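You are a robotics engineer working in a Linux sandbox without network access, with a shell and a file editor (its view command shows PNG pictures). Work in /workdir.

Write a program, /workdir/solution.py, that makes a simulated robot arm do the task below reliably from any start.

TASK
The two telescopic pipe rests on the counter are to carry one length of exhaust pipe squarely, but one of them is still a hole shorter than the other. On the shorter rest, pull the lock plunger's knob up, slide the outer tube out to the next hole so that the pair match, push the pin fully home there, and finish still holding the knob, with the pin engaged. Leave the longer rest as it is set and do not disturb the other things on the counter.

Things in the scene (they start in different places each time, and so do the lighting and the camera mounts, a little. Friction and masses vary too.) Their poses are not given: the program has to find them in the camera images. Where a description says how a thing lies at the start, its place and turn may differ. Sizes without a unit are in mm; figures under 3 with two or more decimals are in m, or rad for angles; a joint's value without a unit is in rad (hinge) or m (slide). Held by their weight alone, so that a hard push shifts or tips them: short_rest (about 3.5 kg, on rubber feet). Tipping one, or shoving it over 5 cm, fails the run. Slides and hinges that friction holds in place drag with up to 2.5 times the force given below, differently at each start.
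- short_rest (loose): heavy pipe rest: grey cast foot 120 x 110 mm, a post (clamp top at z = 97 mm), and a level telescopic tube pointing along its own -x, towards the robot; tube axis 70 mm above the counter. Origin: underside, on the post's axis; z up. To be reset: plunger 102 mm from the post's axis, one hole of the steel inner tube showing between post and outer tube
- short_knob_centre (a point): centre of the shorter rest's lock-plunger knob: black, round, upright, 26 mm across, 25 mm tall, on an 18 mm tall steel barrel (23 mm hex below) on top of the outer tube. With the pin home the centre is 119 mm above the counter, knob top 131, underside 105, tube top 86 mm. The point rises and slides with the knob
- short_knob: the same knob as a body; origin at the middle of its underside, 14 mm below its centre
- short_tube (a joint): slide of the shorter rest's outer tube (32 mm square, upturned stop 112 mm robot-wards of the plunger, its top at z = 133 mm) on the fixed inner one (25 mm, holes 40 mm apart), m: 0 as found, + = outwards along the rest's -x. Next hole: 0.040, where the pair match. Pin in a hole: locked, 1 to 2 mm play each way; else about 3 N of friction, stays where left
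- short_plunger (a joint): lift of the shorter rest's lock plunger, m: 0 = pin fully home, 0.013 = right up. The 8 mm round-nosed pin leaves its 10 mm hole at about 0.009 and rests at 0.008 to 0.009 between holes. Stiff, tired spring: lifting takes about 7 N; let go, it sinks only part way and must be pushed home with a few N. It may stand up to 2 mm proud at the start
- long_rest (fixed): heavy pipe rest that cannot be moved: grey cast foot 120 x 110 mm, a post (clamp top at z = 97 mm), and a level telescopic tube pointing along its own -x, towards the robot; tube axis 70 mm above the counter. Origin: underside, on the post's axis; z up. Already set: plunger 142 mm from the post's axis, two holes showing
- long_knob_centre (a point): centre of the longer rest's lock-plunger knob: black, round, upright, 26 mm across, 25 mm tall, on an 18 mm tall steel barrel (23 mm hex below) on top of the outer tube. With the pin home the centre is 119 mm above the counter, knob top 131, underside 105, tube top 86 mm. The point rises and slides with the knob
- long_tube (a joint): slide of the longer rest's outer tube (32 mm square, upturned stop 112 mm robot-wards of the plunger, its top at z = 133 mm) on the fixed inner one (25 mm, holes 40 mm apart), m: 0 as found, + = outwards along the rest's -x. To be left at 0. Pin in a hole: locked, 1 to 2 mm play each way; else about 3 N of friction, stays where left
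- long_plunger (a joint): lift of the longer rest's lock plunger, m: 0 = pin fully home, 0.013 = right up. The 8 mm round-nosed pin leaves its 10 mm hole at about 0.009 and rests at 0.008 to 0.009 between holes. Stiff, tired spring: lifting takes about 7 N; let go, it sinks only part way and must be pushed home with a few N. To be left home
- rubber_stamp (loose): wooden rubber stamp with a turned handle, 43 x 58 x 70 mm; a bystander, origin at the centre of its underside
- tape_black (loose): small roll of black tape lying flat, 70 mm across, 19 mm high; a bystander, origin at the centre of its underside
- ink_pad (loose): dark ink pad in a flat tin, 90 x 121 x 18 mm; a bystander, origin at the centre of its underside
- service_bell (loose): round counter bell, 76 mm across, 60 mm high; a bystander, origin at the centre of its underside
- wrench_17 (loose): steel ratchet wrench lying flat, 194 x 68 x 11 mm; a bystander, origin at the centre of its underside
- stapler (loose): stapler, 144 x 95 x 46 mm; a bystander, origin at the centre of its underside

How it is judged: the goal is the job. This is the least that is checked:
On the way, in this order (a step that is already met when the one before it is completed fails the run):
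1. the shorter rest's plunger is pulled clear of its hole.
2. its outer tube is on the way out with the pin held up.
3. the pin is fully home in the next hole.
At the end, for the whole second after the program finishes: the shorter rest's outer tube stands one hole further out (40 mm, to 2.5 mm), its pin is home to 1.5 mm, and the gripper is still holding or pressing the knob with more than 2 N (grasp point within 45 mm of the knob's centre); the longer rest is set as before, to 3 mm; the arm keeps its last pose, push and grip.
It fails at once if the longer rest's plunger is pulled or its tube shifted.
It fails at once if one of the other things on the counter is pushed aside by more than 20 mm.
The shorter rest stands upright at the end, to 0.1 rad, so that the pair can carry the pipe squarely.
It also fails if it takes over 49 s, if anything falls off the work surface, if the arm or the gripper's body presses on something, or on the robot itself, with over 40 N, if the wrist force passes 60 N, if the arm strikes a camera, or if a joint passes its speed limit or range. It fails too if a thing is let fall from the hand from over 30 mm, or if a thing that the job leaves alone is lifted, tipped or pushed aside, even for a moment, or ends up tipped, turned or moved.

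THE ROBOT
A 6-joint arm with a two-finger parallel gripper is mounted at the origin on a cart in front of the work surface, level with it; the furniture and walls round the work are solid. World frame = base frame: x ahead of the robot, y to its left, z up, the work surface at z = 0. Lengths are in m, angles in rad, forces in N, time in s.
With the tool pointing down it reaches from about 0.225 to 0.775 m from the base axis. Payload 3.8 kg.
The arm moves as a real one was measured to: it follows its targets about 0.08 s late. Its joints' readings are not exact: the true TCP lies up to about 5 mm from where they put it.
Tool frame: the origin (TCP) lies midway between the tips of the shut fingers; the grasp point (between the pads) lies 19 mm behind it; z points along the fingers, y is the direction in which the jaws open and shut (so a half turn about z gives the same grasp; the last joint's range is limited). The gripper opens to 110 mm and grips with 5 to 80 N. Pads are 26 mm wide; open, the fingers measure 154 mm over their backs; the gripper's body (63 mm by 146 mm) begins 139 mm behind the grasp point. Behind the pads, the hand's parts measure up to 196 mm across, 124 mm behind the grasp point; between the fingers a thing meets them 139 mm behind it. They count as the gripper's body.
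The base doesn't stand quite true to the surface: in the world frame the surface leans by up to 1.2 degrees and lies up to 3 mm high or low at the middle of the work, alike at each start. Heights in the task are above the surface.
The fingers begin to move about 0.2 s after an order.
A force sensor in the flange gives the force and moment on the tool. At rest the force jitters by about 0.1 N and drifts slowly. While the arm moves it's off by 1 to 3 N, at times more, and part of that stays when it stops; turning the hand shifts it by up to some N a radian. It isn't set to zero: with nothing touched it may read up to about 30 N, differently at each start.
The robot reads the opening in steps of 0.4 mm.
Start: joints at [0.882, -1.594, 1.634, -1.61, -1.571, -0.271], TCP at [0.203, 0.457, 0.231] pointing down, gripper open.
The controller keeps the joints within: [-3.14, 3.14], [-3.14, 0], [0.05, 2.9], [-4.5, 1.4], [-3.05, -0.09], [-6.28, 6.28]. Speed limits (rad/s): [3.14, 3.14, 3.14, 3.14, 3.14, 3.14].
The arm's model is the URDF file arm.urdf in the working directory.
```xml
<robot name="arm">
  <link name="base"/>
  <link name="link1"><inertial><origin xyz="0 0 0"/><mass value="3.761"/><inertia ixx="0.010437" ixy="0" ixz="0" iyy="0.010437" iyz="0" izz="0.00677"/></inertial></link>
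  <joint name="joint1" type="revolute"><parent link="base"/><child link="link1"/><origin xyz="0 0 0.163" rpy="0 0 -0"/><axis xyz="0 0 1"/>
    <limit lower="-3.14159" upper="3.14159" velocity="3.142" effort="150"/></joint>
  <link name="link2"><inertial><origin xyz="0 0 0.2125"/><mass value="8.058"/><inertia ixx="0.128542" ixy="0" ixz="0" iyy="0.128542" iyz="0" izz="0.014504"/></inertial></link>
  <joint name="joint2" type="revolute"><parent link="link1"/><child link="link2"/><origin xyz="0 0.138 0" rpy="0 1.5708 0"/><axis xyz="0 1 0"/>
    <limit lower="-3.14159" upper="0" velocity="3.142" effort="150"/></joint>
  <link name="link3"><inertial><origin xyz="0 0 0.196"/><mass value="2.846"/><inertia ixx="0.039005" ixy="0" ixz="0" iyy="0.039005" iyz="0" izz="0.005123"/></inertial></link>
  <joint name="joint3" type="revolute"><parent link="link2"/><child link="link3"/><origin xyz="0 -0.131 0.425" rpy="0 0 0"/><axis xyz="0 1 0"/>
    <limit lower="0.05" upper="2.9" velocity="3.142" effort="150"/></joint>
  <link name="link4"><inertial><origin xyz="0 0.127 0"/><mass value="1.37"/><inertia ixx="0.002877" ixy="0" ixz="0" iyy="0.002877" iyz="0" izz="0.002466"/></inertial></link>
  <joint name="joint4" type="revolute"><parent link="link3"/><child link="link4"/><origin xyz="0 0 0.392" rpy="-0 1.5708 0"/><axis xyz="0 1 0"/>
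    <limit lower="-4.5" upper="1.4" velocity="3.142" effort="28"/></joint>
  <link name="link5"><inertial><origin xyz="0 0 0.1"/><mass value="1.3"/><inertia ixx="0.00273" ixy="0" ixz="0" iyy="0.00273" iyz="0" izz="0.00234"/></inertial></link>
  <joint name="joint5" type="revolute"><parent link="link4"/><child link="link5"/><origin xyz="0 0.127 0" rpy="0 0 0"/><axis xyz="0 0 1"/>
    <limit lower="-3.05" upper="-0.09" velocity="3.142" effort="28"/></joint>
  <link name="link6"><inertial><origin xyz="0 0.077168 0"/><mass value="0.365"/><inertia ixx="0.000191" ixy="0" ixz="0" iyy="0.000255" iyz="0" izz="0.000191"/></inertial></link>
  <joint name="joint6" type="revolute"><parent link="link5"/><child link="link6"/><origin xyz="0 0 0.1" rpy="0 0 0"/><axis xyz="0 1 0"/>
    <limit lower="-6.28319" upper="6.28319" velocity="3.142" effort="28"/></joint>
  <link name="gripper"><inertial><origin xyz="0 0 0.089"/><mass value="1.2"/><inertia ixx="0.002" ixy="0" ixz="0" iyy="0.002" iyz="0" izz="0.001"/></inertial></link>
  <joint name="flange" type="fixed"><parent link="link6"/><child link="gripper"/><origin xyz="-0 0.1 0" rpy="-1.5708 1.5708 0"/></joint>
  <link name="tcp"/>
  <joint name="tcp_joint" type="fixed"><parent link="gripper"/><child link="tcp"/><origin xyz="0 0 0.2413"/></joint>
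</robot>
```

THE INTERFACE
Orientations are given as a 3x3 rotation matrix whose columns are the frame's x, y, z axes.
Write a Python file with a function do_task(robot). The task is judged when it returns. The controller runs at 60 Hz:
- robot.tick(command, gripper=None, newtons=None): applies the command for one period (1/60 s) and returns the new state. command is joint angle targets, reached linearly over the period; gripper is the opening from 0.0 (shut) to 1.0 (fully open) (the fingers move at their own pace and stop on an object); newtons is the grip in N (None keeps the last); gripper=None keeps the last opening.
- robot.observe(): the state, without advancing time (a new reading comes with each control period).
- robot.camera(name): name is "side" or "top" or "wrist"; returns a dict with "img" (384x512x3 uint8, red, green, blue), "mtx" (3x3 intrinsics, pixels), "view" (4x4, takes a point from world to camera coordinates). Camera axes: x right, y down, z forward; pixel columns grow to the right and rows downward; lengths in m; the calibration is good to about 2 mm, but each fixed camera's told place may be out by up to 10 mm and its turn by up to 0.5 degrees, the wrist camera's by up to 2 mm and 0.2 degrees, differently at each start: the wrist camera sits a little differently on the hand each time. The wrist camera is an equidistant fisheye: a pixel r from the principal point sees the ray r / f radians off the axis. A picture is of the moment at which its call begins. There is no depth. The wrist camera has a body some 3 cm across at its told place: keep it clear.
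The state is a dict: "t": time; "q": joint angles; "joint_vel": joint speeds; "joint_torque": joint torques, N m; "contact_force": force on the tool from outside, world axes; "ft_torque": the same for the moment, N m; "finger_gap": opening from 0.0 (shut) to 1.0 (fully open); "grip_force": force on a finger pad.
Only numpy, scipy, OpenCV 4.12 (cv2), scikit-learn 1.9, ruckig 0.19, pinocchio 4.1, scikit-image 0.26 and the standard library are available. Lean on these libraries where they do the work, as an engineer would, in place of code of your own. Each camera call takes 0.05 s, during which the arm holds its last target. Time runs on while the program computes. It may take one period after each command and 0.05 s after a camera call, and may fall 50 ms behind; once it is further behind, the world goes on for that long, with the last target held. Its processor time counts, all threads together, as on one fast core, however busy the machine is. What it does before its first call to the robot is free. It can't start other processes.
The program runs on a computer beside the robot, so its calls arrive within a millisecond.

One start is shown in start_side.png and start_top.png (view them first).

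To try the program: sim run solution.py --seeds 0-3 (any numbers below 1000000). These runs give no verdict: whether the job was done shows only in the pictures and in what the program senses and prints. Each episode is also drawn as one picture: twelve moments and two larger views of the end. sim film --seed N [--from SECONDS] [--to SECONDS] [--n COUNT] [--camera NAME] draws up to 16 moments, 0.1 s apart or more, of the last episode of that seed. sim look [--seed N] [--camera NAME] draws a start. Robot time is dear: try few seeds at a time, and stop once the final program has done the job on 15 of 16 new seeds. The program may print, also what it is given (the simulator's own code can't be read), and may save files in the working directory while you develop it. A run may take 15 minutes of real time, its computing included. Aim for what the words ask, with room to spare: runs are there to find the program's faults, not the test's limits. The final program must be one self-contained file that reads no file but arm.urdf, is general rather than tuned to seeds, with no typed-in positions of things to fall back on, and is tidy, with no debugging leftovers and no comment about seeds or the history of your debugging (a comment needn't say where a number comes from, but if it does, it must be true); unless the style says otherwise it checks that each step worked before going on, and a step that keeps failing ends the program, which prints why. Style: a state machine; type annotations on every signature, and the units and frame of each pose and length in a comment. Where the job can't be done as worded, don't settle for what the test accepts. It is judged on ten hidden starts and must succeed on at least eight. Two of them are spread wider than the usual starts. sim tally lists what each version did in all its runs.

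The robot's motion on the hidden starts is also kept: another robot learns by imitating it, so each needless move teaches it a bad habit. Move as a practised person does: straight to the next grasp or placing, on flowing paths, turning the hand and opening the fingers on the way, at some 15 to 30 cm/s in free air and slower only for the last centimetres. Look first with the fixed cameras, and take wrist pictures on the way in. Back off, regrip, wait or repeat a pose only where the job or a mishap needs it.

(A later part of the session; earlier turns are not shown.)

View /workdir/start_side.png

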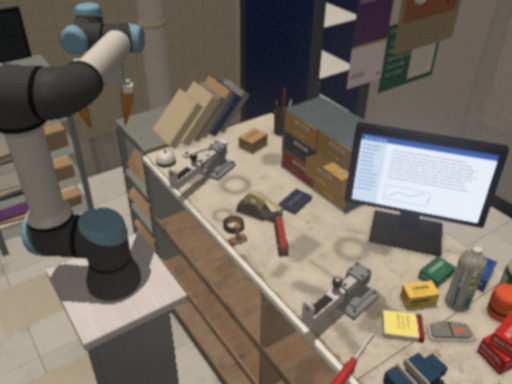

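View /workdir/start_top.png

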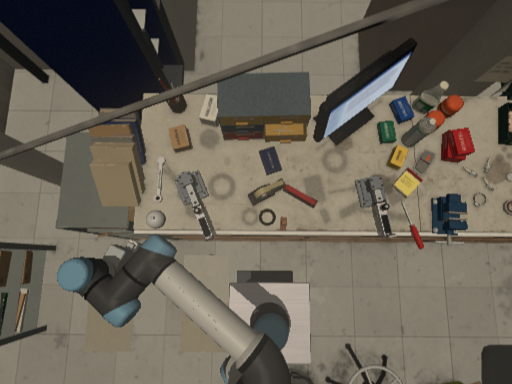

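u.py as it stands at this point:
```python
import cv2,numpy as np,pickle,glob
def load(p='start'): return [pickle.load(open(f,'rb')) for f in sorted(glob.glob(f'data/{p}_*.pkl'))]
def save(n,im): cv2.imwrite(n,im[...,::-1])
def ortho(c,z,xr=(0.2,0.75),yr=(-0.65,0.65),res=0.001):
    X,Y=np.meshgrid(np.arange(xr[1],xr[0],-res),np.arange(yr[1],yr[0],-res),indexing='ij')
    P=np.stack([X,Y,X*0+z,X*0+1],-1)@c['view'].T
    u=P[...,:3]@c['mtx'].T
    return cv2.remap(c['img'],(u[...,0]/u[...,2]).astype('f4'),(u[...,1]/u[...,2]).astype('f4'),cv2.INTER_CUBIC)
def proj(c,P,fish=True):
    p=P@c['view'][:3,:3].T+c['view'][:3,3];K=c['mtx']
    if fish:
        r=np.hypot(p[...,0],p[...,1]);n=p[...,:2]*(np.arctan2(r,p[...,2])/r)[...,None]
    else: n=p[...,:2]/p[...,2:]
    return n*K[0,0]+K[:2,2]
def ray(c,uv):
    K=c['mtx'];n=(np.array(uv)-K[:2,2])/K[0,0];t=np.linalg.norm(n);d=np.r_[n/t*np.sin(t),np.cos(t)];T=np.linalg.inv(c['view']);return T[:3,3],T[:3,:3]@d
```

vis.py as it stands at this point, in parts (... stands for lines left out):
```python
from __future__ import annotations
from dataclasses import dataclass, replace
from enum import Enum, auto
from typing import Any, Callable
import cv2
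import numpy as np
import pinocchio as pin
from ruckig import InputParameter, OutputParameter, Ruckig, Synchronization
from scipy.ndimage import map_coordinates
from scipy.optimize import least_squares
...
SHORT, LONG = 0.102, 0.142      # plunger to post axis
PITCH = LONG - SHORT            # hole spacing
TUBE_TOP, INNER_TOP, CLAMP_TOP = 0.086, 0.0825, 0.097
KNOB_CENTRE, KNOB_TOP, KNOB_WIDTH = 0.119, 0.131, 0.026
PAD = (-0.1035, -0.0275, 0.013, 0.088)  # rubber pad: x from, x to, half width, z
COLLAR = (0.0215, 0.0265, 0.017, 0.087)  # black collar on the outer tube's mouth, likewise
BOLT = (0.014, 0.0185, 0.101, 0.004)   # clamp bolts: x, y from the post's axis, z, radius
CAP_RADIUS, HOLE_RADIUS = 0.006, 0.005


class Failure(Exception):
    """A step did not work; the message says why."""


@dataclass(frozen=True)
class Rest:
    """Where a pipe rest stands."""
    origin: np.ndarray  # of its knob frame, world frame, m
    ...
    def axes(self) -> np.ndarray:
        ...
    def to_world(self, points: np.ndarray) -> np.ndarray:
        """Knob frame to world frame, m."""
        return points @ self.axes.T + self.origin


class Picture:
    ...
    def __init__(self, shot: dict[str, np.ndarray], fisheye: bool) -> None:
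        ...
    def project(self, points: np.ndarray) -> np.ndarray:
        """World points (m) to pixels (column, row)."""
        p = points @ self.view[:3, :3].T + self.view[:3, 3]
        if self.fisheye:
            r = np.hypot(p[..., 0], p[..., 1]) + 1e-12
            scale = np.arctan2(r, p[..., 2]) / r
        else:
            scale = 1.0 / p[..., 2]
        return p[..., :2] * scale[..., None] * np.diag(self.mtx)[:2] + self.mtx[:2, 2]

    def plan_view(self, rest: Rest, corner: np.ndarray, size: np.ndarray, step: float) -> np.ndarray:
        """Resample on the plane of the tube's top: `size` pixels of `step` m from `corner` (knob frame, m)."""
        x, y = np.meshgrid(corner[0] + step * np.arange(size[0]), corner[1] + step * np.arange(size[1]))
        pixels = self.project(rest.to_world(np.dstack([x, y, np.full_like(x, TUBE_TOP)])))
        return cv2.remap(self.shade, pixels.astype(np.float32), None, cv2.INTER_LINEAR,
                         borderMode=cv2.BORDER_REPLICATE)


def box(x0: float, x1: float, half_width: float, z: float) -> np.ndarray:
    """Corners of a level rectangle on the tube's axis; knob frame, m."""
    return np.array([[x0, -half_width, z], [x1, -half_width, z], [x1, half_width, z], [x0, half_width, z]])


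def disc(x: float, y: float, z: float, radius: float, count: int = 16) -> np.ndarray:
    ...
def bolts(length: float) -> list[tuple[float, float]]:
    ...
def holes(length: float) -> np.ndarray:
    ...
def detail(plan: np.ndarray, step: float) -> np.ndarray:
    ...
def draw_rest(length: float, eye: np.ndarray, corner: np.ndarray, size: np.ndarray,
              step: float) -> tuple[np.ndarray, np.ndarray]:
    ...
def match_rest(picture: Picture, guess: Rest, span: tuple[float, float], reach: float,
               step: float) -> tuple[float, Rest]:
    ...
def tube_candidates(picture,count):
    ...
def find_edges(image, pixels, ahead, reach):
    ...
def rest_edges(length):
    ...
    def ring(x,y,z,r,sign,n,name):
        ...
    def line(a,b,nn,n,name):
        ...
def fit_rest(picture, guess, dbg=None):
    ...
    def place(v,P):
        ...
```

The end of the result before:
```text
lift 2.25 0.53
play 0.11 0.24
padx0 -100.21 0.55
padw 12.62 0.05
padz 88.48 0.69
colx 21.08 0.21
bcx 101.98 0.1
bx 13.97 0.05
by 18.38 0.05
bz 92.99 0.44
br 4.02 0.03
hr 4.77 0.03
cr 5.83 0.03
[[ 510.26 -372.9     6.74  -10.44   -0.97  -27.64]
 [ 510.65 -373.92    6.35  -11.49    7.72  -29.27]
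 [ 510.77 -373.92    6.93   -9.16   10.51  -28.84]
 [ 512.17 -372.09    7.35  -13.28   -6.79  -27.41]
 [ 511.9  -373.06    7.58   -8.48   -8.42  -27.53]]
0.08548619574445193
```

```bash
cd /workdir; cat > solution.py <<'E'
"""Let the shorter of two telescopic pipe rests out by one hole.

The top camera finds the rests and tells them apart, the wrist camera refines the knob's place on the way in,
and the flange force guides the pull, the slide and the push.

Units are m, rad, N and s. Frames:
  world: the robot's base frame.
  knob:  origin on the counter under a rest's plunger, +x along the tube towards the post, z up.
A hand pose is [x, y, z, yaw]: the TCP in the world frame, pointing down, with the jaws across and the wrist
camera towards the +x of a knob frame of that yaw.
"""
from __future__ import annotations

from collections.abc import Callable
from dataclasses import dataclass, replace
from enum import Enum, auto
from itertools import permutations
from typing import Any

import cv2
import numpy as np
import pinocchio as pin
from ruckig import InputParameter, OutputParameter, Ruckig
from scipy.interpolate import BSpline
from scipy.ndimage import map_coordinates
from scipy.optimize import approx_fprime, least_squares

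cv2.setNumThreads(1)

# The rest: knob frame, m.
SHORT, LONG = 0.102, 0.142                # plunger to post axis
PITCH = LONG - SHORT                      # hole spacing
TUBE_TOP, INNER_TOP, CLAMP_TOP = 0.086, 0.0825, 0.093
KNOB_CENTRE, KNOB_TOP, KNOB_WIDTH = 0.119, 0.131, 0.026
CAP_RADIUS, HOLE_RADIUS = 0.0058, 0.0048  # as the knob's steel cap and a hole show in pictures
PAD = (-0.1002, -0.0265, 0.0126, 0.088)   # black rubber pad: x from, x to, half width, z
COLLAR = (0.0211, 0.026, 0.017, 0.0865)   # black collar at the outer tube's mouth, likewise
BOLT_X, BOLT_Y, BOLT_RADIUS = 0.014, 0.0184, 0.004  # clamp bolts, from the post's axis
OUTER_SPAN, POST_SPAN, WHOLE_SPAN = (-0.112, 0.066), (0.055, 0.175), (-0.112, 0.135)  # x ranges to match

# The robot.
PERIOD = 1 / 60          # s
FULL_OPENING = 0.110     # m
TIP_Z = 0.103            # TCP height for the grasp, knob frame, m: the pads span the knob and clear the hex
OPENING = 0.056          # jaws on the way in, m
GRIP = 40.0              # N


class Failure(Exception):
    """A step did not work; the message says why."""


# ---------------------------------------------------------------- seeing

@dataclass(frozen=True)
class Rest:
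    """Where a pipe rest stands, and how it is set."""
    origin: np.ndarray  # of its knob frame: world frame, m
    yaw: float          # of its knob frame about world z, rad
    length: float       # plunger to post axis, m

    @property
    def axes(self) -> np.ndarray:
        """The knob frame's axes in the world frame, as columns."""
        return pin.rpy.rpyToMatrix(0.0, 0.0, self.yaw)

    @property
    def grasp(self) -> np.ndarray:
        """The hand pose that has the knob between the pads."""
        return np.append(self.origin + [0.0, 0.0, TIP_Z], self.yaw)

    def to_world(self, points: np.ndarray) -> np.ndarray:
        """Knob frame to world frame, m."""
        return points @ self.axes.T + self.origin


class Picture:
    """A camera picture with its calibration; `view` takes world to camera coordinates, m."""

    def __init__(self, rgb: np.ndarray, mtx: np.ndarray, view: np.ndarray, fisheye: bool) -> None:
        self.rgb, self.mtx, self.view, self.fisheye = rgb, mtx, view, fisheye
        self.shade = log_shade(cv2.cvtColor(rgb, cv2.COLOR_RGB2GRAY))
        self.eye = np.linalg.inv(view)[:3, 3]  # world frame, m

    def project(self, points: np.ndarray) -> np.ndarray:
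        """World points (m) to pixels (column, row)."""
        p = points @ self.view[:3, :3].T + self.view[:3, 3]
        if self.fisheye:
            r = np.hypot(p[..., 0], p[..., 1]) + 1e-12
            scale = np.arctan2(r, p[..., 2]) / r
        else:
            scale = 1.0 / p[..., 2]
        return p[..., :2] * scale[..., None] * np.diag(self.mtx)[:2] + self.mtx[:2, 2]

    def plan_view(self, rest: Rest, corner: np.ndarray, size: np.ndarray, step: float) -> np.ndarray:
        """Resample on the plane of the tube's top: `size` pixels of `step` m from `corner` (knob frame, m)."""
        x, y = np.meshgrid(corner[0] + step * np.arange(size[0]), corner[1] + step * np.arange(size[1]))
        pixels = self.project(rest.to_world(np.dstack([x, y, np.full_like(x, TUBE_TOP)])))
        return cv2.remap(self.shade, pixels.astype(np.float32), None, cv2.INTER_LINEAR,
                         borderMode=cv2.BORDER_REPLICATE)


def log_shade(grey: np.ndarray) -> np.ndarray:
    """Brightness on a log scale, so that an edge is about as strong in shadow as in the light."""
    return np.log(grey.astype(np.float32) + 40.0)


def detail(plan: np.ndarray, step: float) -> np.ndarray:
    """The edges and small marks of a plan view (`step` m a pixel), without its broad light and shade."""
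    return plan - cv2.GaussianBlur(plan, (0, 0), 0.005 / step)


def box(x0: float, x1: float, half_width: float, z: float) -> np.ndarray:
    """Corners of a level rectangle on the tube's axis; knob frame, m."""
    return np.array([[x0, -half_width, z], [x1, -half_width, z], [x1, half_width, z], [x0, half_width, z]])


def circle(centre: tuple[float, float, float], radius: float, count: int = 16) -> np.ndarray:
    """Points round a level circle; knob frame, m."""
    angle = np.linspace(0.0, 2.0 * np.pi, count, endpoint=False)
    return centre + radius * np.column_stack([np.cos(angle), np.sin(angle), np.zeros(count)])


def bolts(length: float) -> list[tuple[float, float, float]]:
    """Centres of the clamp's bolts with the plunger `length` m from the post; knob frame, m."""
    return [(length + i * BOLT_X, j * BOLT_Y, CLAMP_TOP) for i in (-1, 1) for j in (-1, 1)]


def holes(length: float) -> list[tuple[float, float, float]]:
    """Centres of the holes that show with the plunger `length` m from the post; knob frame, m."""
    return [(x, 0.0, INNER_TOP) for x in np.arange(length - SHORT + PITCH, COLLAR[1] + HOLE_RADIUS, -PITCH)]


def draw_rest(length: float, eye: np.ndarray, corner: np.ndarray, size: np.ndarray, step: float) -> np.ndarray:
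    """The plan view (see Picture.plan_view) expected of a rest from `eye` (knob frame, m)."""
    counter, cast, steel, bright, dark, black = 165, 125, 180, 205, 55, 25
    faces = [(box(length - 0.080, length + 0.040, 0.055, 0.014), cast),
             (box(0.0, length, 0.0125, INNER_TOP), steel),
             *[(circle(hole, HOLE_RADIUS), black) for hole in holes(length)],
             (box(-0.112, COLLAR[0], 0.016, TUBE_TOP), bright), (box(*PAD), black), (box(*COLLAR), black),
             (box(length - 0.024, length + 0.024, 0.024, CLAMP_TOP), cast),
             *[(circle(bolt, BOLT_RADIUS), dark) for bolt in bolts(length)],
             (circle((0.0, 0.0, KNOB_CENTRE), KNOB_WIDTH / 2), black),
             (circle((0.0, 0.0, KNOB_TOP), CAP_RADIUS), steel)]
    fine = 3  # drawn this much finer, then averaged down
    canvas = np.full(size[::-1] * fine, counter, np.uint8)
    for points, grey in faces:
        flat = eye[:2] + (points[:, :2] - eye[:2]) * (eye[2] - TUBE_TOP) / (eye[2] - points[:, 2:])
        cv2.fillConvexPoly(canvas, np.round(((flat - corner) / step + 0.5) * fine - 0.5).astype(np.int32), grey)
    return log_shade(cv2.resize(canvas, None, fx=1 / fine, fy=1 / fine, interpolation=cv2.INTER_AREA))


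def match_rest(picture: Picture, guess: Rest, span: tuple[float, float], reach: float,
               step: float) -> tuple[float, Rest]:
    """Shift a guess by up to `reach` m, in steps of `step` m, to where its part within `span` (x, knob frame, m)
    correlates best with the picture. Returns the correlation and the shifted rest."""
    corner = np.array([span[0], -0.030])
    size = np.round((np.array([span[1], 0.030]) - corner) / step).astype(int) + 1
    eye = (picture.eye - guess.origin) @ guess.axes
    camera_pixel = np.linalg.norm(eye) / picture.mtx[0, 0]  # m
    expected = cv2.GaussianBlur(draw_rest(guess.length, eye, corner, size, step), (0, 0), 0.6 * camera_pixel / step)
    margin = round(reach / step)
    seen = picture.plan_view(guess, corner - margin * step, size + 2 * margin, step)
    scores = cv2.matchTemplate(detail(seen, step), detail(expected, step), cv2.TM_CCOEFF_NORMED)
    _, score, _, at = cv2.minMaxLoc(scores)
    return score, replace(guess, origin=guess.to_world(np.append((np.array(at) - margin) * step, 0.0)))


def match_turned(picture: Picture, guess: Rest, span: tuple[float, float], reach: float, step: float,
                 turns: tuple[float, ...]) -> tuple[float, Rest]:
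    """The best match_rest over some `turns` (rad) of the guess."""
    return max((match_rest(picture, replace(guess, yaw=guess.yaw + turn), span, reach, step) for turn in turns),
               key=lambda match: match[0])


def find_short_rest(picture: Picture) -> Rest:
    """Search the counter within the arm's reach for the pair of rests, and return the shorter."""
    tiles = [np.array([0.5, y, 0.0]) for y in (-0.35, 0.0, 0.35)]  # centres of 0.4 m squares: world frame, m
    peaks = [match_rest(picture, Rest(tile, yaw, LONG), OUTER_SPAN, 0.2, 0.004)
             for tile in tiles for yaw in np.radians(np.arange(-72, 73, 6))]
    places: list[Rest] = []
    for _, rest in sorted(peaks, key=lambda peak: -peak[0]):
        if all(np.linalg.norm(rest.origin - other.origin) > 0.06 for other in places):
            places.append(rest)
    rests, as_short, as_long = [], [], []
    for place in places[:6]:
        tube, rest = match_turned(picture, place, OUTER_SPAN, 0.008, 0.002, (-0.07, -0.035, 0.0, 0.035, 0.07))
        rests.append(replace(rest, length=SHORT))
        as_short.append(tube + match_rest(picture, rests[-1], POST_SPAN, 0.004, 0.002)[0])
        as_long.append(tube + match_rest(picture, rest, POST_SPAN, 0.004, 0.002)[0])
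    short, _ = max(permutations(range(len(rests)), 2), key=lambda pair: as_short[pair[0]] + as_long[pair[1]])
    if as_short[short] < 0.7:
        raise Failure("the top camera does not show the shorter rest")
    return rests[short]


def find_edges(image: np.ndarray, pixels: np.ndarray, ahead: np.ndarray,
               reach: float) -> tuple[np.ndarray, np.ndarray, np.ndarray]:
    """From each pixel, look `reach` pixels either way along the line to `ahead` for the steepest rise.
    Returns where it is, the line's direction and the rise over one pixel."""
    normals = (ahead - pixels) / np.linalg.norm(ahead - pixels, axis=1, keepdims=True)
    along = np.arange(-reach - 0.5, reach + 0.6, 0.25)
    line = pixels[:, None] + along[:, None] * normals[:, None]
    profile = map_coordinates(image, [line[..., 1], line[..., 0]], order=1, mode="nearest")
    rise, along = np.maximum(profile[:, 4:] - profile[:, :-4], 0.0), along[2:-2]
    weight = rise ** 2 * (np.abs(along - along[rise.argmax(axis=1), None]) < 1.3)
    shift = (weight * along).sum(axis=1) / (weight.sum(axis=1) + 1e-12)
    return pixels + shift[:, None] * normals, normals, rise.max(axis=1)


def rest_edges(length: float) -> tuple[np.ndarray, np.ndarray]:
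    """Points on a rest's sharp edges, and points 1 mm to the bright side of them; knob frame, m."""
    rings = [((0.0, 0.0, KNOB_TOP), CAP_RADIUS, -0.001, 24),
             *[(hole, HOLE_RADIUS, 0.001, 16) for hole in holes(length)],
             *[(bolt, BOLT_RADIUS, 0.001, 10) for bolt in bolts(length)]]
    x0, x1, half, z = PAD
    lines = [*[((x0 + 0.003, s * half, z), (x1 - 0.012, s * half, z), (0.0, s * 0.001, 0.0), 16) for s in (-1, 1)],
             *[((part[0], -0.01, part[3]), (part[0], 0.01, part[3]), (-0.001, 0.0, 0.0), 8) for part in (PAD, COLLAR)]]
    on = [circle(c, r, n) for c, r, _, n in rings] + [np.linspace(a, b, n) for a, b, _, n in lines]
    beside = [circle(c, r + d, n) for c, r, d, n in rings] + [np.linspace(a, b, n) + d for a, b, d, n in lines]
    return np.vstack(on), np.vstack(beside)


def fit_rest(picture: Picture, guess: Rest) -> tuple[float, Rest]:
    """Fit the rest's edges to a wrist picture, from a guess good to some 3 mm.
    Returns the share of the edges that agree, and the fitted rest."""
    on, beside = rest_edges(guess.length)
    on_post, on_knob = on[:, 0] > COLLAR[1], on[:, 2] > KNOB_CENTRE
    pivot = np.array([0.0, 0.0, KNOB_CENTRE])
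    # The unknowns, in units of their likely size: shift (3, m), turn (3, rad), extra length, knob lift (m).
    spread = np.array([0.02, 0.02, 0.01, 0.015, 0.015, 0.1, 0.002, 0.001])

    def pixels(unknowns: np.ndarray, points: np.ndarray) -> np.ndarray:
        change = unknowns * spread
        points = points + np.outer(on_post, [change[6], 0, 0]) + np.outer(on_knob, [0, 0, change[7]]) - pivot
        return picture.project(guess.to_world(points @ pin.exp3(change[3:6]).T + pivot + change[:3]))

    def misfit(unknowns: np.ndarray) -> np.ndarray:
        """In units of an edge's likely error, 0.3 pixels."""
        return ((pixels(unknowns, on) - found) * normals).sum(axis=1)[clear] / 0.3

    best = np.zeros(len(spread))
    for reach, loss in ((4.0, "soft_l1"), (2.5, "cauchy"), (1.5, "cauchy")):
        found, normals, rise = find_edges(picture.shade, pixels(best, on), pixels(best, beside), reach)
        clear = rise > 0.08
        if clear.mean() < 0.3:
            return 0.0, guess
        slope = np.vstack([approx_fprime(best, misfit, 1e-5), np.eye(len(best))])
        best = least_squares(lambda unknowns: np.append(misfit(unknowns), unknowns), best,
                             jac=lambda _: slope.copy(), loss=loss, max_nfev=8).x
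    change = best * spread
    agreeing = np.count_nonzero(np.abs(misfit(best)) < 2.0) / len(on)
    return agreeing, Rest(guess.to_world(change[:3]), guess.yaw + change[5], guess.length + change[6])


def finger_offset(picture: Picture, tcp: np.ndarray, gap: float) -> float:
    """How far along the tool's y (m) the fingertips show from where the wrist camera's calibration puts them.
    `tcp` is the tool frame in the world frame (4x4, m) and `gap` the opening, m."""
    rgb = picture.rgb.astype(np.float32)
    orange = (rgb[..., 0] - rgb[..., 2]) / (rgb[..., 0] + rgb[..., 2] + 10.0)
    offsets = []
    for side in (-1.0, 1.0):
        tip = np.linspace((-0.007, side * gap / 2, 0.0), (0.007, side * gap / 2, 0.0), 15) @ tcp[:3, :3].T + tcp[:3, 3]
        on, beside = picture.project(tip), picture.project(tip + side * 0.001 * tcp[:3, 1])
        found, normals, _ = find_edges(orange, on, beside, 7.0)
        millimetres = ((found - on) * normals).sum(axis=1) / np.linalg.norm(beside - on, axis=1)
        offsets.append(side * 0.001 * np.median(millimetres))
    return float(np.mean(offsets)) if abs(offsets[1] - offsets[0]) < 0.005 else 0.0


# ---------------------------------------------------------------- moving

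class Arm:
    """Hand-pose control of the robot, with a tared force reading."""

    def __init__(self, robot: Any) -> None:
        self.model = pin.buildModelFromUrdf("arm.urdf")
        self.data = self.model.createData()
        self.frame = self.model.getFrameId("tcp")
        self.robot = robot
        self.state = robot.observe()
        self.joints = np.array(self.state["q"])     # last targets, rad
        self.target = self.pose                     # last hand pose ordered
        self.readings = [np.array(self.state["contact_force"])]  # raw force at each period, world axes, N
        self.zero = self.readings[0]                # reading with nothing touched, likewise
        self.camera_offset = 0.0                    # wrist camera's error along the tool's y, m

    def tool_frame(self, joints: np.ndarray) -> pin.SE3:
        """The tool frame in the world frame (m) at the given joint angles (rad)."""
        pin.framesForwardKinematics(self.model, self.data, np.asarray(joints))
        return self.data.oMf[self.frame].copy()

    @property
    def pose(self) -> np.ndarray:
        """The hand pose by the joints' readings."""
        tool = self.tool_frame(self.state["q"])
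        return np.append(tool.translation, np.arctan2(-tool.rotation[1, 0], -tool.rotation[0, 0]))

    @property
    def gap(self) -> float:
        """The jaws' opening, m."""
        return self.state["finger_gap"] * FULL_OPENING

    @property
    def force(self) -> np.ndarray:
        """Force on the hand from outside, world axes, N."""
        return np.mean(self.readings[-2:], axis=0) - self.zero

    def tare(self) -> None:
        """Take the force of the last tenth of a second as nothing."""
        self.zero = np.mean(self.readings[-6:], axis=0)

    def step(self, pose: np.ndarray, opening: float | None = None) -> None:
        """Order a hand pose, and optionally an opening (m), for one period."""
        goal = pin.SE3(pin.rpy.rpyToMatrix(0.0, np.pi, pose[3]), np.array(pose[:3]))
        for _ in range(3):
            error = pin.log6(self.tool_frame(self.joints).actInv(goal)).vector
            jacobian = pin.computeFrameJacobian(self.model, self.data, self.joints, self.frame, pin.LOCAL)
            self.joints = self.joints + np.linalg.solve(jacobian, error)
        self.target = np.array(pose)
        self.state = self.robot.tick(self.joints, None if opening is None else opening / FULL_OPENING, GRIP)
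        self.readings.append(np.array(self.state["contact_force"]))

    def picture(self, camera: str) -> Picture:
        """A picture from the named camera, the wrist camera's place corrected by its known error."""
        shot = self.robot.camera(camera)
        view = np.array(shot["view"])
        if camera == "wrist":
            view[:3, 3] += view[:3, :3] @ self.tool_frame(self.state["q"]).rotation[:, 1] * self.camera_offset
        return Picture(shot["img"], shot["mtx"], view, fisheye=camera == "wrist")
E
cat > dev.py <<'E'
import sys,re
src=open('solution.py').read()
open('run.py','w').write(src+'\n'+open(sys.argv[1]).read())
E
cat > ex2.py <<'E'
def do_task(robot):
    import pickle
    np.set_printoptions(precision=2,suppress=True,linewidth=200)
    arm=Arm(robot);rest=find_short_rest(arm.picture('top'))
    arm.camera_offset=finger_offset(arm.picture('wrist'),arm.tool_frame(arm.state['q']).homogeneous,arm.gap)
    print(rest,arm.camera_offset,robot.observe()['t'])
    def go(t,T,g=None,w=10):
        a=arm.target;n=int(T*60)
        for i in range(1,n+w): s=min(1,i/n);arm.step(a+(t-a)*s**3*(10-15*s+6*s*s),g)
    for dz,T in ((.11,2.5),(.05,.6),(0,.7)):
        go(rest.grasp+[0,0,dz,0],T,OPENING);p=arm.picture('wrist');sc,g=match_rest(p,rest,WHOLE_SPAN,.03,.0015);q,rest=fit_rest(p,g);rest=replace(rest,length=rest.length);print(sc,q,rest.origin*1e3,rest.yaw,rest.length)
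    arm.tare();A=rest.axes;p0=arm.target.copy()
    def show(i,n=3):
        if i%n==0: print(round(arm.state['t'],2),(arm.target-p0)[:3]@A*1e3,(arm.pose-p0)[:3]@A*1e3,arm.force@A,round(arm.gap*1e3,1),round(arm.state['grip_force'],1))
    print('close')
    for i in range(48): arm.step(p0,0.);show(i)
    print('lift')
    for i in range(110):
        arm.step(arm.target+[0,0,.008/60,0]);show(i)
        if arm.force[2]<-15:break
    for i in range(12): arm.step(arm.target);show(i)
    print('back')
    for i in range(12): arm.step(arm.target-[0,0,.006/60,0]);show(i)
    print('slide')
    for i in range(80):
        arm.step(arm.target-np.r_[A[:,0]*.0005,0]);show(i,5)
        if np.abs(arm.force[:2]).max()>15:break
    for i in range(12): arm.step(arm.target);show(i)
    p=arm.picture('wrist');q,r=fit_rest(p,replace(rest,origin=rest.origin-A[:,0]*.04,length=LONG));print(q,(r.origin-rest.origin)@A*1e3,r.yaw,r.length)
    print('push')
    for i in range(110):
        arm.step(arm.target-[0,0,.008/60,0]);show(i)
        if arm.force[2]>12:break
    for i in range(12): arm.step(arm.target);show(i)
    p=arm.picture('wrist');q,r=fit_rest(p,replace(rest,origin=rest.origin-A[:,0]*.04,length=LONG));print(q,(r.origin-rest.origin)@A*1e3,r.yaw,r.length)
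    cv2.imwrite('end.png',cv2.resize(p.rgb[...,::-1],None,fx=2,fy=2))
E
python dev.py ex2.py; sim run run.py --seeds 0
```

```text
seed 0: ran (12.62 s, 0.12 s of it while the program computed)
  peaks (forces smoothed over 0.04 s; joint_speed as a share of its limit): {'wrist_N': 14.3, 'joint_speed': 0.59}
  printed:
    Rest(origin=array([ 0.51, -0.37,  0.  ]), yaw=np.float64(-0.035), length=0.102) 0.00016028050028605515 0.225
    0.701901912689209 0.9453125 [ 510.46 -374.1     6.14] -0.028694325757426583 0.10225653206381334
    0.7598854899406433 0.9140625 [ 510.67 -374.07    7.81] -0.02862141040996559 0.10207658307192988
    0.7624642252922058 0.890625 [ 510.64 -374.02    7.95] -0.028522249092787093 0.10213348596595732
    close
    4.64 [0. 0. 0.] [-0.01  0.01 -0.03] [ 0.02 -0.11  0.15] 56.1 0.0
    4.69 [0. 0. 0.] [-0.   -0.   -0.01] [-0.12 -0.05  0.06] 56.1 0.0
    4.74 [0. 0. 0.] [-0.   -0.   -0.01] [-0.04 -0.05  0.12] 56.1 0.0
    4.79 [0. 0. 0.] [0. 0. 0.] [-0.12 -0.18  0.15] 56.1 0.0
    4.84 [0. 0. 0.] [ 0. -0.  0.] [-0.13  0.01  0.14] 54.5 0.0
    4.89 [0. 0. 0.] [ 0. -0.  0.] [-0.03 -0.09  0.04] 41.9 0.0
    4.94 [0. 0. 0.] [0. 0. 0.] [-0.26  0.52  0.88] 23.7 4.3
    4.99 [0. 0. 0.] [ 0.01  0.3  -0.03] [-0.74  2.28  1.14] 21.7 40.0
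    5.04 [0. 0. 0.] [ 0.02  0.31 -0.03] [-0.76  2.17  0.97] 21.7 40.0
    5.09 [0. 0. 0.] [ 0.02  0.31 -0.03] [-0.58  2.24  0.95] 21.7 40.0
    5.14 [0. 0. 0.] [ 0.01  0.31 -0.03] [-0.77  2.23  0.93] 21.7 40.0
    5.19 [0. 0. 0.] [ 0.02  0.31 -0.03] [-0.68  2.2   1.01] 21.7 40.0
    5.24 [0. 0. 0.] [ 0.01  0.31 -0.03] [-0.7   2.27  0.95] 21.7 40.0
    5.29 [0. 0. 0.] [ 0.02  0.32 -0.03] [-0.71  2.21  1.07] 21.7 40.0
    5.34 [0. 0. 0.] [ 0.02  0.31 -0.03] [-0.58  2.18  1.06] 21.7 40.0
    5.39 [0. 0. 0.] [ 0.02  0.32 -0.03] [-0.68  2.28  1.03] 21.7 40.0
    lift
    5.44 [0.   0.   0.13] [ 0.02  0.31 -0.03] [-0.75  2.23  1.09] 21.7 40.0
    5.49 [0.   0.   0.53] [0.01 0.32 0.02] [-0.17  1.85 -0.3 ] 21.7 40.0
    5.54 [0.   0.   0.93] [-0.03  0.38  0.13] [ 0.9   0.93 -4.1 ] 21.7 40.0
    5.59 [0.   0.   1.33] [-0.04  0.41  0.29] [ 1.34  0.66 -5.7 ] 21.7 40.0
    5.64 [0.   0.   1.73] [-0.04  0.41  0.6 ] [ 1.36  0.77 -5.62] 21.7 40.0
    5.69 [0.   0.   2.13] [-0.04  0.41  0.98] [ 1.65  0.62 -5.51] 21.7 40.0
    5.74 [0.   0.   2.53] [-0.03  0.42  1.36] [ 1.84  0.54 -5.55] 21.7 40.0
    5.79 [0.   0.   2.93] [-0.03  0.43  1.75] [ 1.72  0.57 -5.58] 21.7 40.0
    5.84 [0.   0.   3.33] [-0.03  0.43  2.14] [ 1.8   0.71 -5.97] 21.7 40.0
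    5.89 [0.   0.   3.73] [-0.03  0.43  2.54] [ 1.74  0.68 -5.89] 21.7 40.0
    5.94 [0.   0.   4.13] [-0.03  0.43  2.94] [ 1.95  0.78 -6.05] 21.7 40.0
    5.99 [0.   0.   4.53] [-0.02  0.44  3.33] [ 1.91  0.93 -6.1 ] 21.7 40.0
    6.04 [0.   0.   4.93] [-0.02  0.44  3.72] [ 1.89  0.92 -6.13] 21.7 40.0
    6.09 [0.   0.   5.33] [-0.02  0.45  4.12] [ 1.88  1.   -6.39] 21.7 40.0
    6.14 [0.   0.   5.73] [-0.02  0.45  4.52] [ 1.82  1.02 -6.47] 21.7 40.0
    6.19 [0.   0.   6.13] [-0.02  0.45  4.91] [ 1.9   0.88 -6.54] 21.7 40.0
    6.24 [0.   0.   6.53] [-0.02  0.46  5.3 ] [ 1.83  0.85 -6.73] 21.7 40.0
    6.29 [0.   0.   6.93] [-0.01  0.47  5.7 ] [ 1.9   0.79 -6.67] 21.7 40.0
    6.34 [0.   0.   7.33] [-0.02  0.46  6.09] [ 2.02  0.86 -6.67] 21.7 40.0
    6.39 [0.   0.   7.73] [-0.02  0.47  6.48] [ 2.25  0.92 -6.83] 21.7 40.0
    6.44 [0.   0.   8.13] [-0.02  0.48  6.87] [ 1.95  0.96 -6.95] 21.7 40.0
    6.49 [0.   0.   8.53] [-0.01  0.47  7.28] [ 1.99  1.1  -6.77] 21.7 40.0
    6.54 [0.   0.   8.93] [-0.01  0.48  7.67] [ 1.96  0.83 -6.9 ] 21.7 40.0
    6.59 [0.   0.   9.33] [-0.01  0.49  8.06] [ 2.    0.97 -7.02] 21.7 40.0
    6.64 [0.   0.   9.73] [-0.01  0.49  8.46] [ 2.04  0.94 -6.84] 21.7 40.0
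    6.69 [ 0.    0.   10.13] [-0.01  0.49  8.85] [ 2.22  1.12 -6.89] 21.7 40.0
    6.74 [ 0.    0.   10.53] [-0.01  0.5   9.24] [ 2.28  1.12 -7.04] 21.7 40.0
    6.79 [ 0.    0.   10.93] [-0.01  0.5   9.64] [ 2.1   0.99 -7.25] 21.7 40.0
    6.84 [ 0.    0.   11.33] [-0.01  0.5  10.03] [ 2.2   1.11 -7.3 ] 21.7 40.0
    6.89 [ 0.    0.   11.73] [-0.    0.51 10.42] [ 2.16  1.03 -7.14] 21.7 40.0
    6.94 [ 0.    0.   12.13] [-0.    0.51 10.82] [ 2.08  1.27 -7.32] 21.7 40.0
    6.99 [ 0.    0.   12.53] [-0.    0.52 11.22] [ 2.27  1.15 -7.37] 21.7 40.0
    7.04 [ 0.    0.   12.93] [ 0.    0.52 11.61] [ 2.27  1.01 -7.59] 21.7 40.0
    7.09 [ 0.    0.   13.33] [ 0.    0.53 12.01] [ 2.13  1.14 -7.54] 21.7 40.0
    7.14 [ 0.    0.   13.73] [ 0.    0.53 12.41] [ 2.2   1.11 -7.36] 21.7 40.0
    7.19 [ 0.    0.   14.13] [ 0.    0.53 12.79] [ 2.32  1.27 -7.54] 21.7 40.0
    7.24 [ 0.    0.   14.53] [ 0.01  0.53 13.19] [ 2.54  1.29 -7.83] 21.7 40.0
    7.28 [ 0.    0.   14.67] [-0.    0.56 13.39] [  3.13   0.61 -11.3 ] 21.7 40.0
    7.33 [ 0.    0.   14.67] [-0.12  0.59 13.46] [  3.2   -0.17 -13.29] 21.7 40.0
    7.38 [ 0.    0.   14.67] [-0.15  0.57 13.47] [  3.26  -0.36 -13.28] 21.7 40.0
    7.42 [ 0.    0.   14.67] [-0.18  0.57 13.46] [  2.94  -0.46 -13.08] 21.7 40.0
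    back
    7.47 [ 0.    0.   14.57] [-0.18  0.57 13.46] [  3.06  -0.4  -12.96] 21.7 40.0
    7.53 [ 0.    0.   14.27] [-0.17  0.56 13.42] [  2.75  -0.09 -12.03] 21.7 40.0
    7.58 [ 0.    0.   13.97] [-0.16  0.54 13.34] [ 1.96  0.57 -9.04] 21.7 40.0
    7.62 [ 0.    0.   13.67] [-0.15  0.5  13.26] [ 1.    1.33 -6.59] 21.7 40.0
    slide
    7.67 [-0.5   0.   13.47] [-0.14  0.48 13.16] [ 0.18  2.03 -3.94] 21.7 40.0
    7.76 [-3.    0.   13.47] [-0.76  0.42 13.11] [ 4.29  1.64 -4.26] 21.7 40.0
    7.84 [-5.5   0.   13.47] [-2.94  0.47 13.08] [ 3.78  1.58 -4.02] 21.7 40.0
    7.92 [-8.    0.   13.47] [-5.43  0.51 13.07] [ 3.65  2.11 -4.14] 21.7 40.0
    8.01 [-10.5    0.    13.47] [-7.92  0.54 13.08] [ 3.34  1.67 -4.21] 21.7 40.0
    8.09 [-13.     0.    13.47] [-10.41   0.55  13.09] [ 3.76  2.59 -3.99] 21.7 40.0
    8.18 [-15.5    0.    13.47] [-12.9    0.58  13.1 ] [ 3.48  2.44 -3.92] 21.7 40.0
    8.26 [-18.     0.    13.47] [-15.39   0.6   13.11] [ 3.71  2.41 -3.57] 21.7 40.0
    8.34 [-20.5    0.    13.47] [-17.88   0.62  13.1 ] [ 3.48  2.23 -3.12] 21.7 40.0
    8.43 [-23.     0.    13.47] [-20.37   0.65  13.11] [ 3.48  2.77 -3.38] 21.7 40.0
    8.51 [-25.5    0.    13.47] [-22.87   0.66  13.12] [ 3.73  3.39 -3.39] 21.7 40.0
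    8.59 [-28.     0.    13.47] [-25.36   0.69  13.13] [ 3.67  3.2  -3.57] 21.7 40.0
    8.68 [-30.5    0.    13.47] [-27.85   0.7   13.14] [ 3.6   3.06 -3.45] 21.7 40.0
    8.76 [-33.     0.    13.47] [-30.34   0.73  13.14] [ 4.06  3.75 -2.99] 21.7 40.0
    8.84 [-35.5    0.    13.47] [-32.83   0.75  13.14] [ 3.56  3.95 -3.17] 21.7 40.0
    8.93 [-38.     0.    13.47] [-35.33   0.76  13.15] [ 3.54  3.78 -2.55] 21.7 40.0
    9.01 [-40.     0.    13.47] [-37.82   0.79  13.15] [ 3.51  3.9  -2.26] 21.7 40.0
    9.06 [-40.     0.    13.47] [-39.02   0.76  13.2 ] [ 2.43  3.98 -2.08] 21.7 40.0
    9.11 [-40.     0.    13.47] [-39.49   0.76  13.21] [ 2.68  3.99 -2.14] 21.7 40.0
    9.16 [-40.     0.    13.47] [-39.61   0.76  13.22] [ 3.16  4.19 -2.14] 21.7 40.0
    0.7291666666666666 [-40.05   0.39  -0.07] -0.02805513327410897 0.1416703396927229
    push
    9.26 [-40.     0.    13.33] [-39.63   0.76  13.21] [ 3.05  3.98 -2.05] 21.7 40.0
    9.31 [-40.     0.    12.93] [-39.62   0.75  13.15] [ 2.97  4.13 -1.44] 21.7 40.0
    9.36 [-40.     0.    12.53] [-39.63   0.75  12.89] [ 2.98  4.49 -1.41] 21.7 40.0
    9.41 [-40.     0.    12.13] [-39.63   0.75  12.52] [ 2.72  4.37 -1.29] 21.7 40.0
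    9.46 [-40.     0.    11.73] [-39.63   0.75  12.13] [ 2.74  4.26 -1.15] 21.7 40.0
    9.51 [-40.     0.    11.33] [-39.63   0.74  11.74] [ 2.84  4.23 -1.39] 21.7 40.0
    9.56 [-40.     0.    10.93] [-39.63   0.74  11.34] [ 2.98  4.27 -1.34] 21.7 40.0
    9.61 [-40.     0.    10.53] [-39.63   0.73  10.94] [ 2.97  4.1  -0.96] 21.7 40.0
    9.66 [-40.     0.    10.13] [-39.63   0.73  10.55] [ 2.93  3.88 -0.93] 21.7 40.0
    9.71 [-40.     0.     9.73] [-39.64   0.73  10.15] [ 2.76  4.11 -1.01] 21.7 40.0
    9.76 [-40.     0.     9.33] [-39.64   0.73   9.75] [ 2.59  4.01 -0.82] 21.7 40.0
    9.81 [-40.     0.     8.93] [-39.64   0.72   9.36] [ 2.56  4.04 -0.72] 21.7 40.0
    9.86 [-40.     0.     8.53] [-39.64   0.73   8.96] [ 2.55  4.06 -0.52] 21.7 40.0
    9.91 [-40.     0.     8.13] [-39.64   0.72   8.58] [ 2.4   4.01 -0.49] 21.7 40.0
    9.96 [-40.     0.     7.73] [-39.64   0.71   8.17] [ 2.56  4.08 -0.4 ] 21.7 40.0
    10.01 [-40.     0.     7.33] [-39.64   0.71   7.78] [ 2.33  4.14 -0.4 ] 21.7 40.0
    10.06 [-40.     0.     6.93] [-39.65   0.7    7.39] [ 2.43  4.39 -0.24] 21.7 40.0
    10.11 [-40.     0.     6.53] [-39.64   0.7    6.99] [ 2.35  4.31 -0.08] 21.7 40.0
    10.16 [-40.     0.     6.13] [-39.64   0.7    6.6 ] [ 2.47  4.56 -0.19] 21.7 40.0
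    10.21 [-40.     0.     5.73] [-39.65   0.7    6.19] [ 2.47  4.5  -0.11] 21.7 40.0
    10.26 [-40.     0.     5.33] [-39.64   0.7    5.81] [ 2.24  4.32 -0.04] 21.7 40.0
    10.31 [-40.     0.     4.93] [-39.65   0.69   5.41] [ 2.45  3.97 -0.11] 21.7 40.0
    10.36 [-40.     0.     4.53] [-39.65   0.69   5.01] [2.4  4.05 0.05] 21.7 40.0
    10.41 [-40.     0.     4.13] [-39.65   0.68   4.61] [ 2.22  4.37 -0.02] 21.7 40.0
    10.46 [-40.     0.     3.73] [-39.65   0.68   4.22] [2.29 4.48 0.18] 21.7 40.0
    10.51 [-40.     0.     3.33] [-39.65   0.68   3.83] [2.26 4.33 0.15] 21.7 40.0
    10.56 [-40.     0.     2.93] [-39.65   0.68   3.43] [2.23 4.41 0.32] 21.7 40.0
    10.61 [-40.     0.     2.53] [-39.65   0.68   3.04] [2.25 4.33 0.37] 21.7 40.0
    10.66 [-40.     0.     2.13] [-39.66   0.66   2.65] [2.37 4.02 0.42] 21.7 40.0
    10.71 [-40.     0.     1.73] [-39.66   0.66   2.25] [2.27 4.27 0.63] 21.7 40.0
    10.76 [-40.     0.     1.33] [-39.66   0.66   1.85] [2.05 4.14 0.72] 21.7 40.0
    10.81 [-40.     0.     0.93] [-39.66   0.66   1.45] [1.85 4.15 0.74] 21.7 40.0
    10.86 [-40.     0.     0.53] [-39.66   0.65   1.06] [2.01 4.31 0.74] 21.7 40.0
    10.91 [-40.     0.     0.13] [-39.66   0.65   0.67] [2.16 4.31 0.9 ] 21.7 40.0
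    10.96 [-40.     0.    -0.27] [-39.66   0.65   0.27] [2.09 4.34 0.59] 21.7 40.0
    11.01 [-40.     0.    -0.67] [-39.67   0.62  -0.07] [0.84 5.09 4.06] 21.7 40.0
    11.06 [-40.     0.    -1.07] [-39.68   0.55  -0.24] [-0.55  5.98  7.58] 21.7 40.0
    11.09 [-40.    0.   -1.2] [-39.68   0.53  -0.36] [-1.49  6.72  9.87] 21.7 40.0
    11.14 [-40.    0.   -1.2] [-39.68   0.5   -0.48] [-2.44  7.05 12.13] 21.7 40.0
    11.19 [-40.    0.   -1.2] [-39.68   0.48  -0.47] [-2.62  7.32 12.2 ] 21.7 40.0
    11.24 [-40.    0.   -1.2] [-39.68   0.48  -0.47] [-2.38  7.33 11.99] 21.7 40.0
    0.7708333333333334 [-39.63   0.15  -0.38] -0.027412938855909882 0.1414757921207474
seed 0 drawn, picture: /workdir/pics/film_14_0.png
1 run
```

View /workdir/pics/film_14_0.png

```bash
cd /workdir; python -c "
from u import *
d=load()[0]
save('m.png',np.hstack([cv2.resize(d['top']['img'][20:200,60:440],None,fx=3,fy=3,interpolation=cv2.INTER_CUBIC)]))
save('m2.png',cv2.resize(d['side']['img'][60:260,132:512],None,fx=3,fy=3,interpolation=cv2.INTER_CUBIC))
save('m.png',np.vstack([cv2.imread('m.png'),cv2.imread('m2.png')])[...,::-1])"
```

View /workdir/m.png

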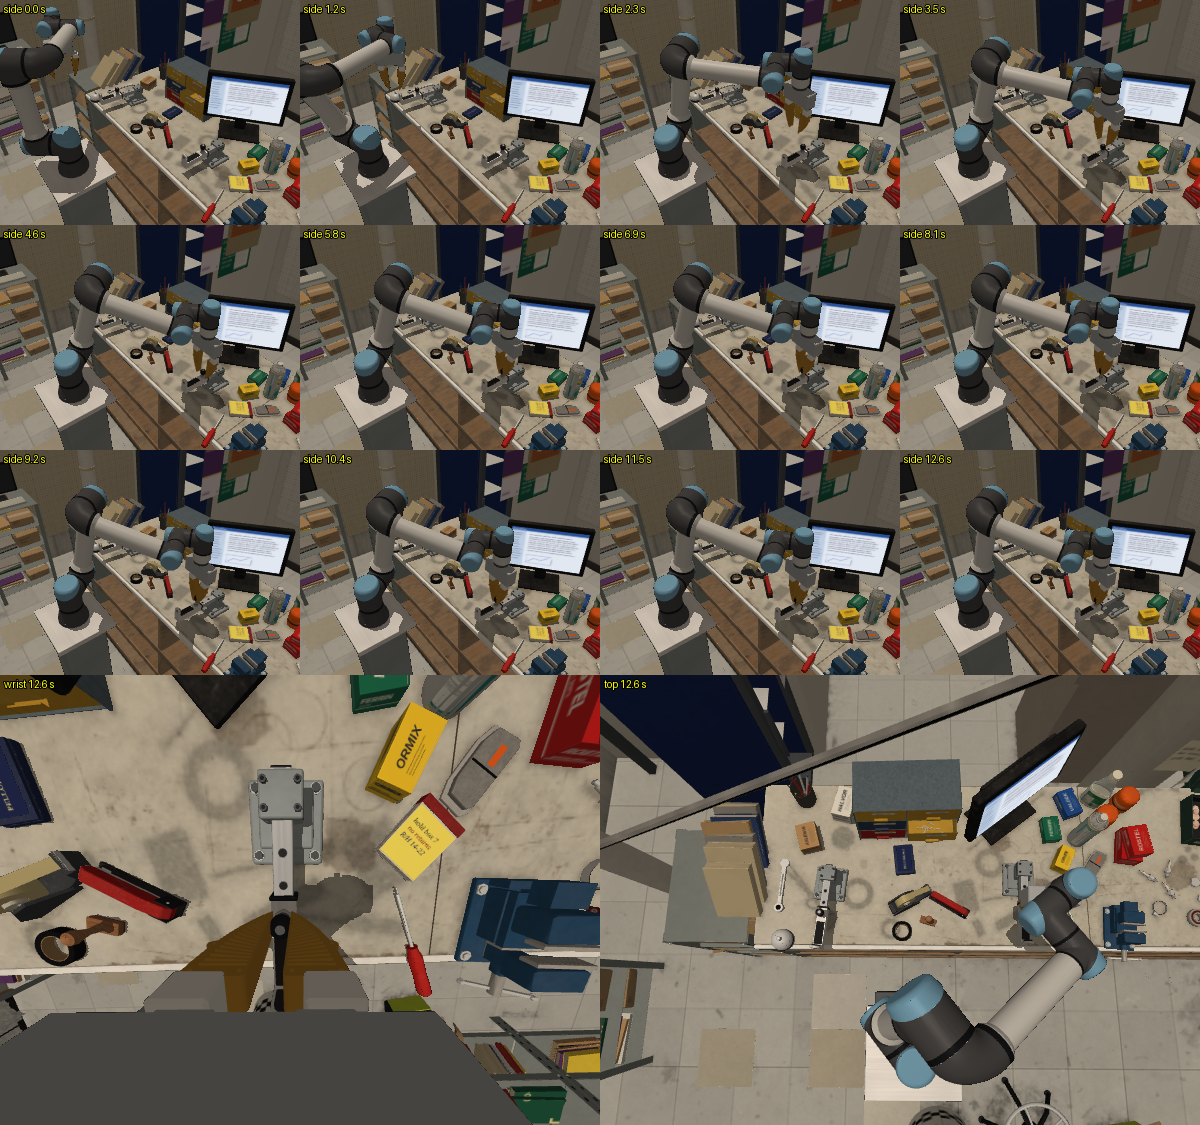

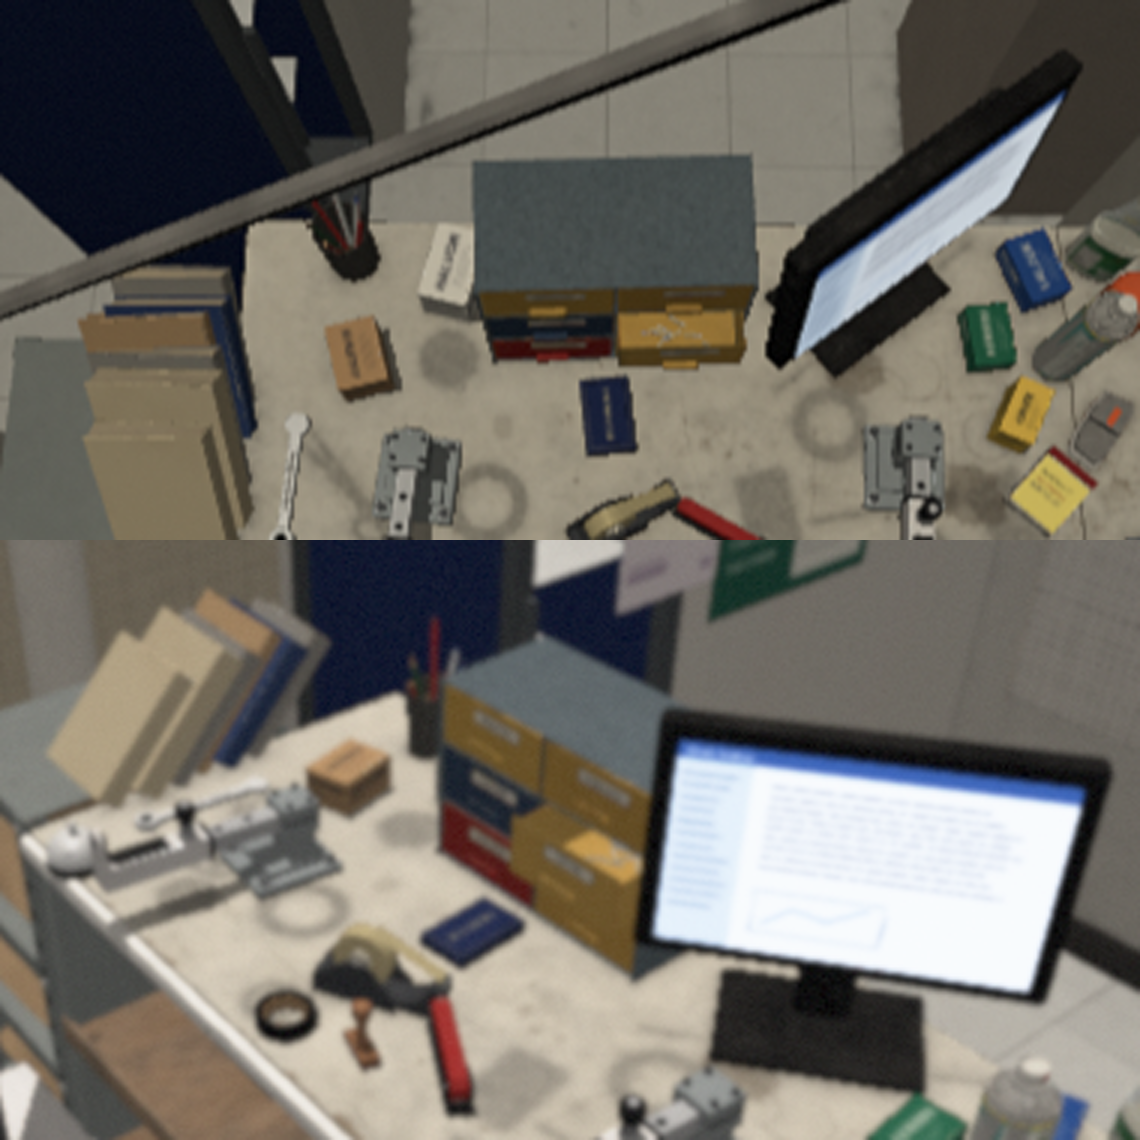

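View /workdir/end.png

```bash
cd /workdir; python -c "
from u import *
d=load()[0]
P=lambda c:c['mtx']@c['view'][:3]
for a,b in [((783,366),(640,945)),((790,262),(665,712)),((1080,68),(1110,765)),((476,290),(443,682))]:
    X=cv2.triangulatePoints(P(d['top']),P(d['side']),np.array([60+a[0]/3,20+a[1]/3]),np.array([132+b[0]/3,60+(b[1]-540)/3]));print((X[:3]/X[3]).T.round(3))"
```

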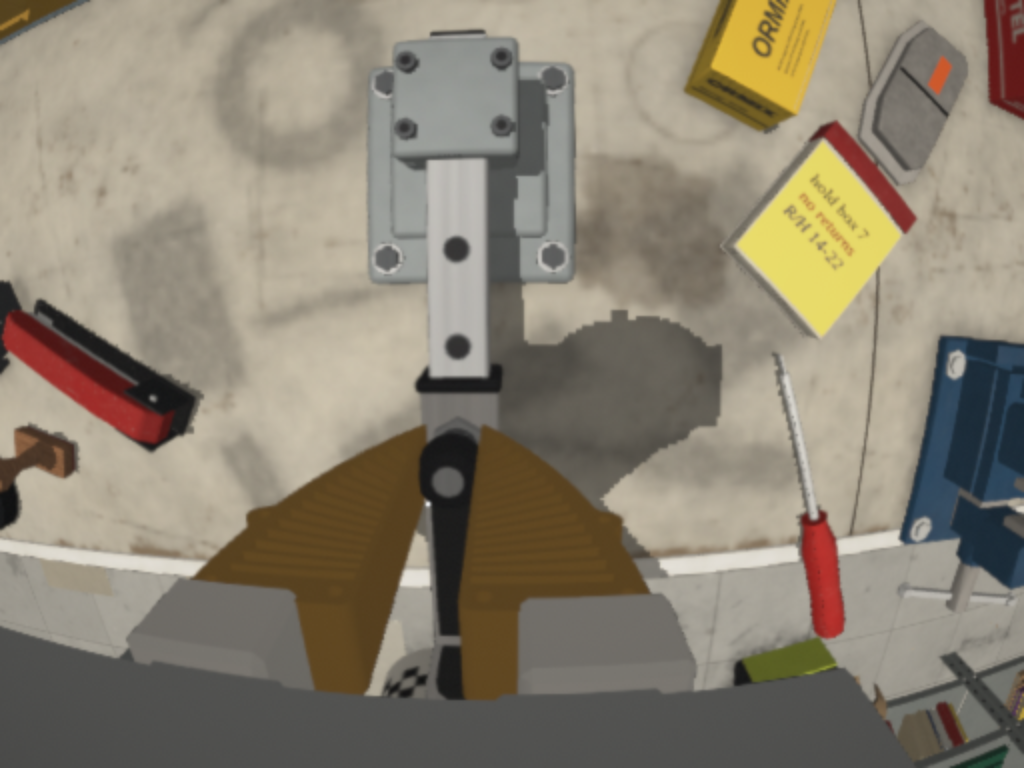

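```text
[[ 0.698 -0.191  0.105]]
[[ 0.735 -0.155  0.352]]
[[ 0.961 -0.484  0.364]]
[[0.749 0.199 0.229]]
```

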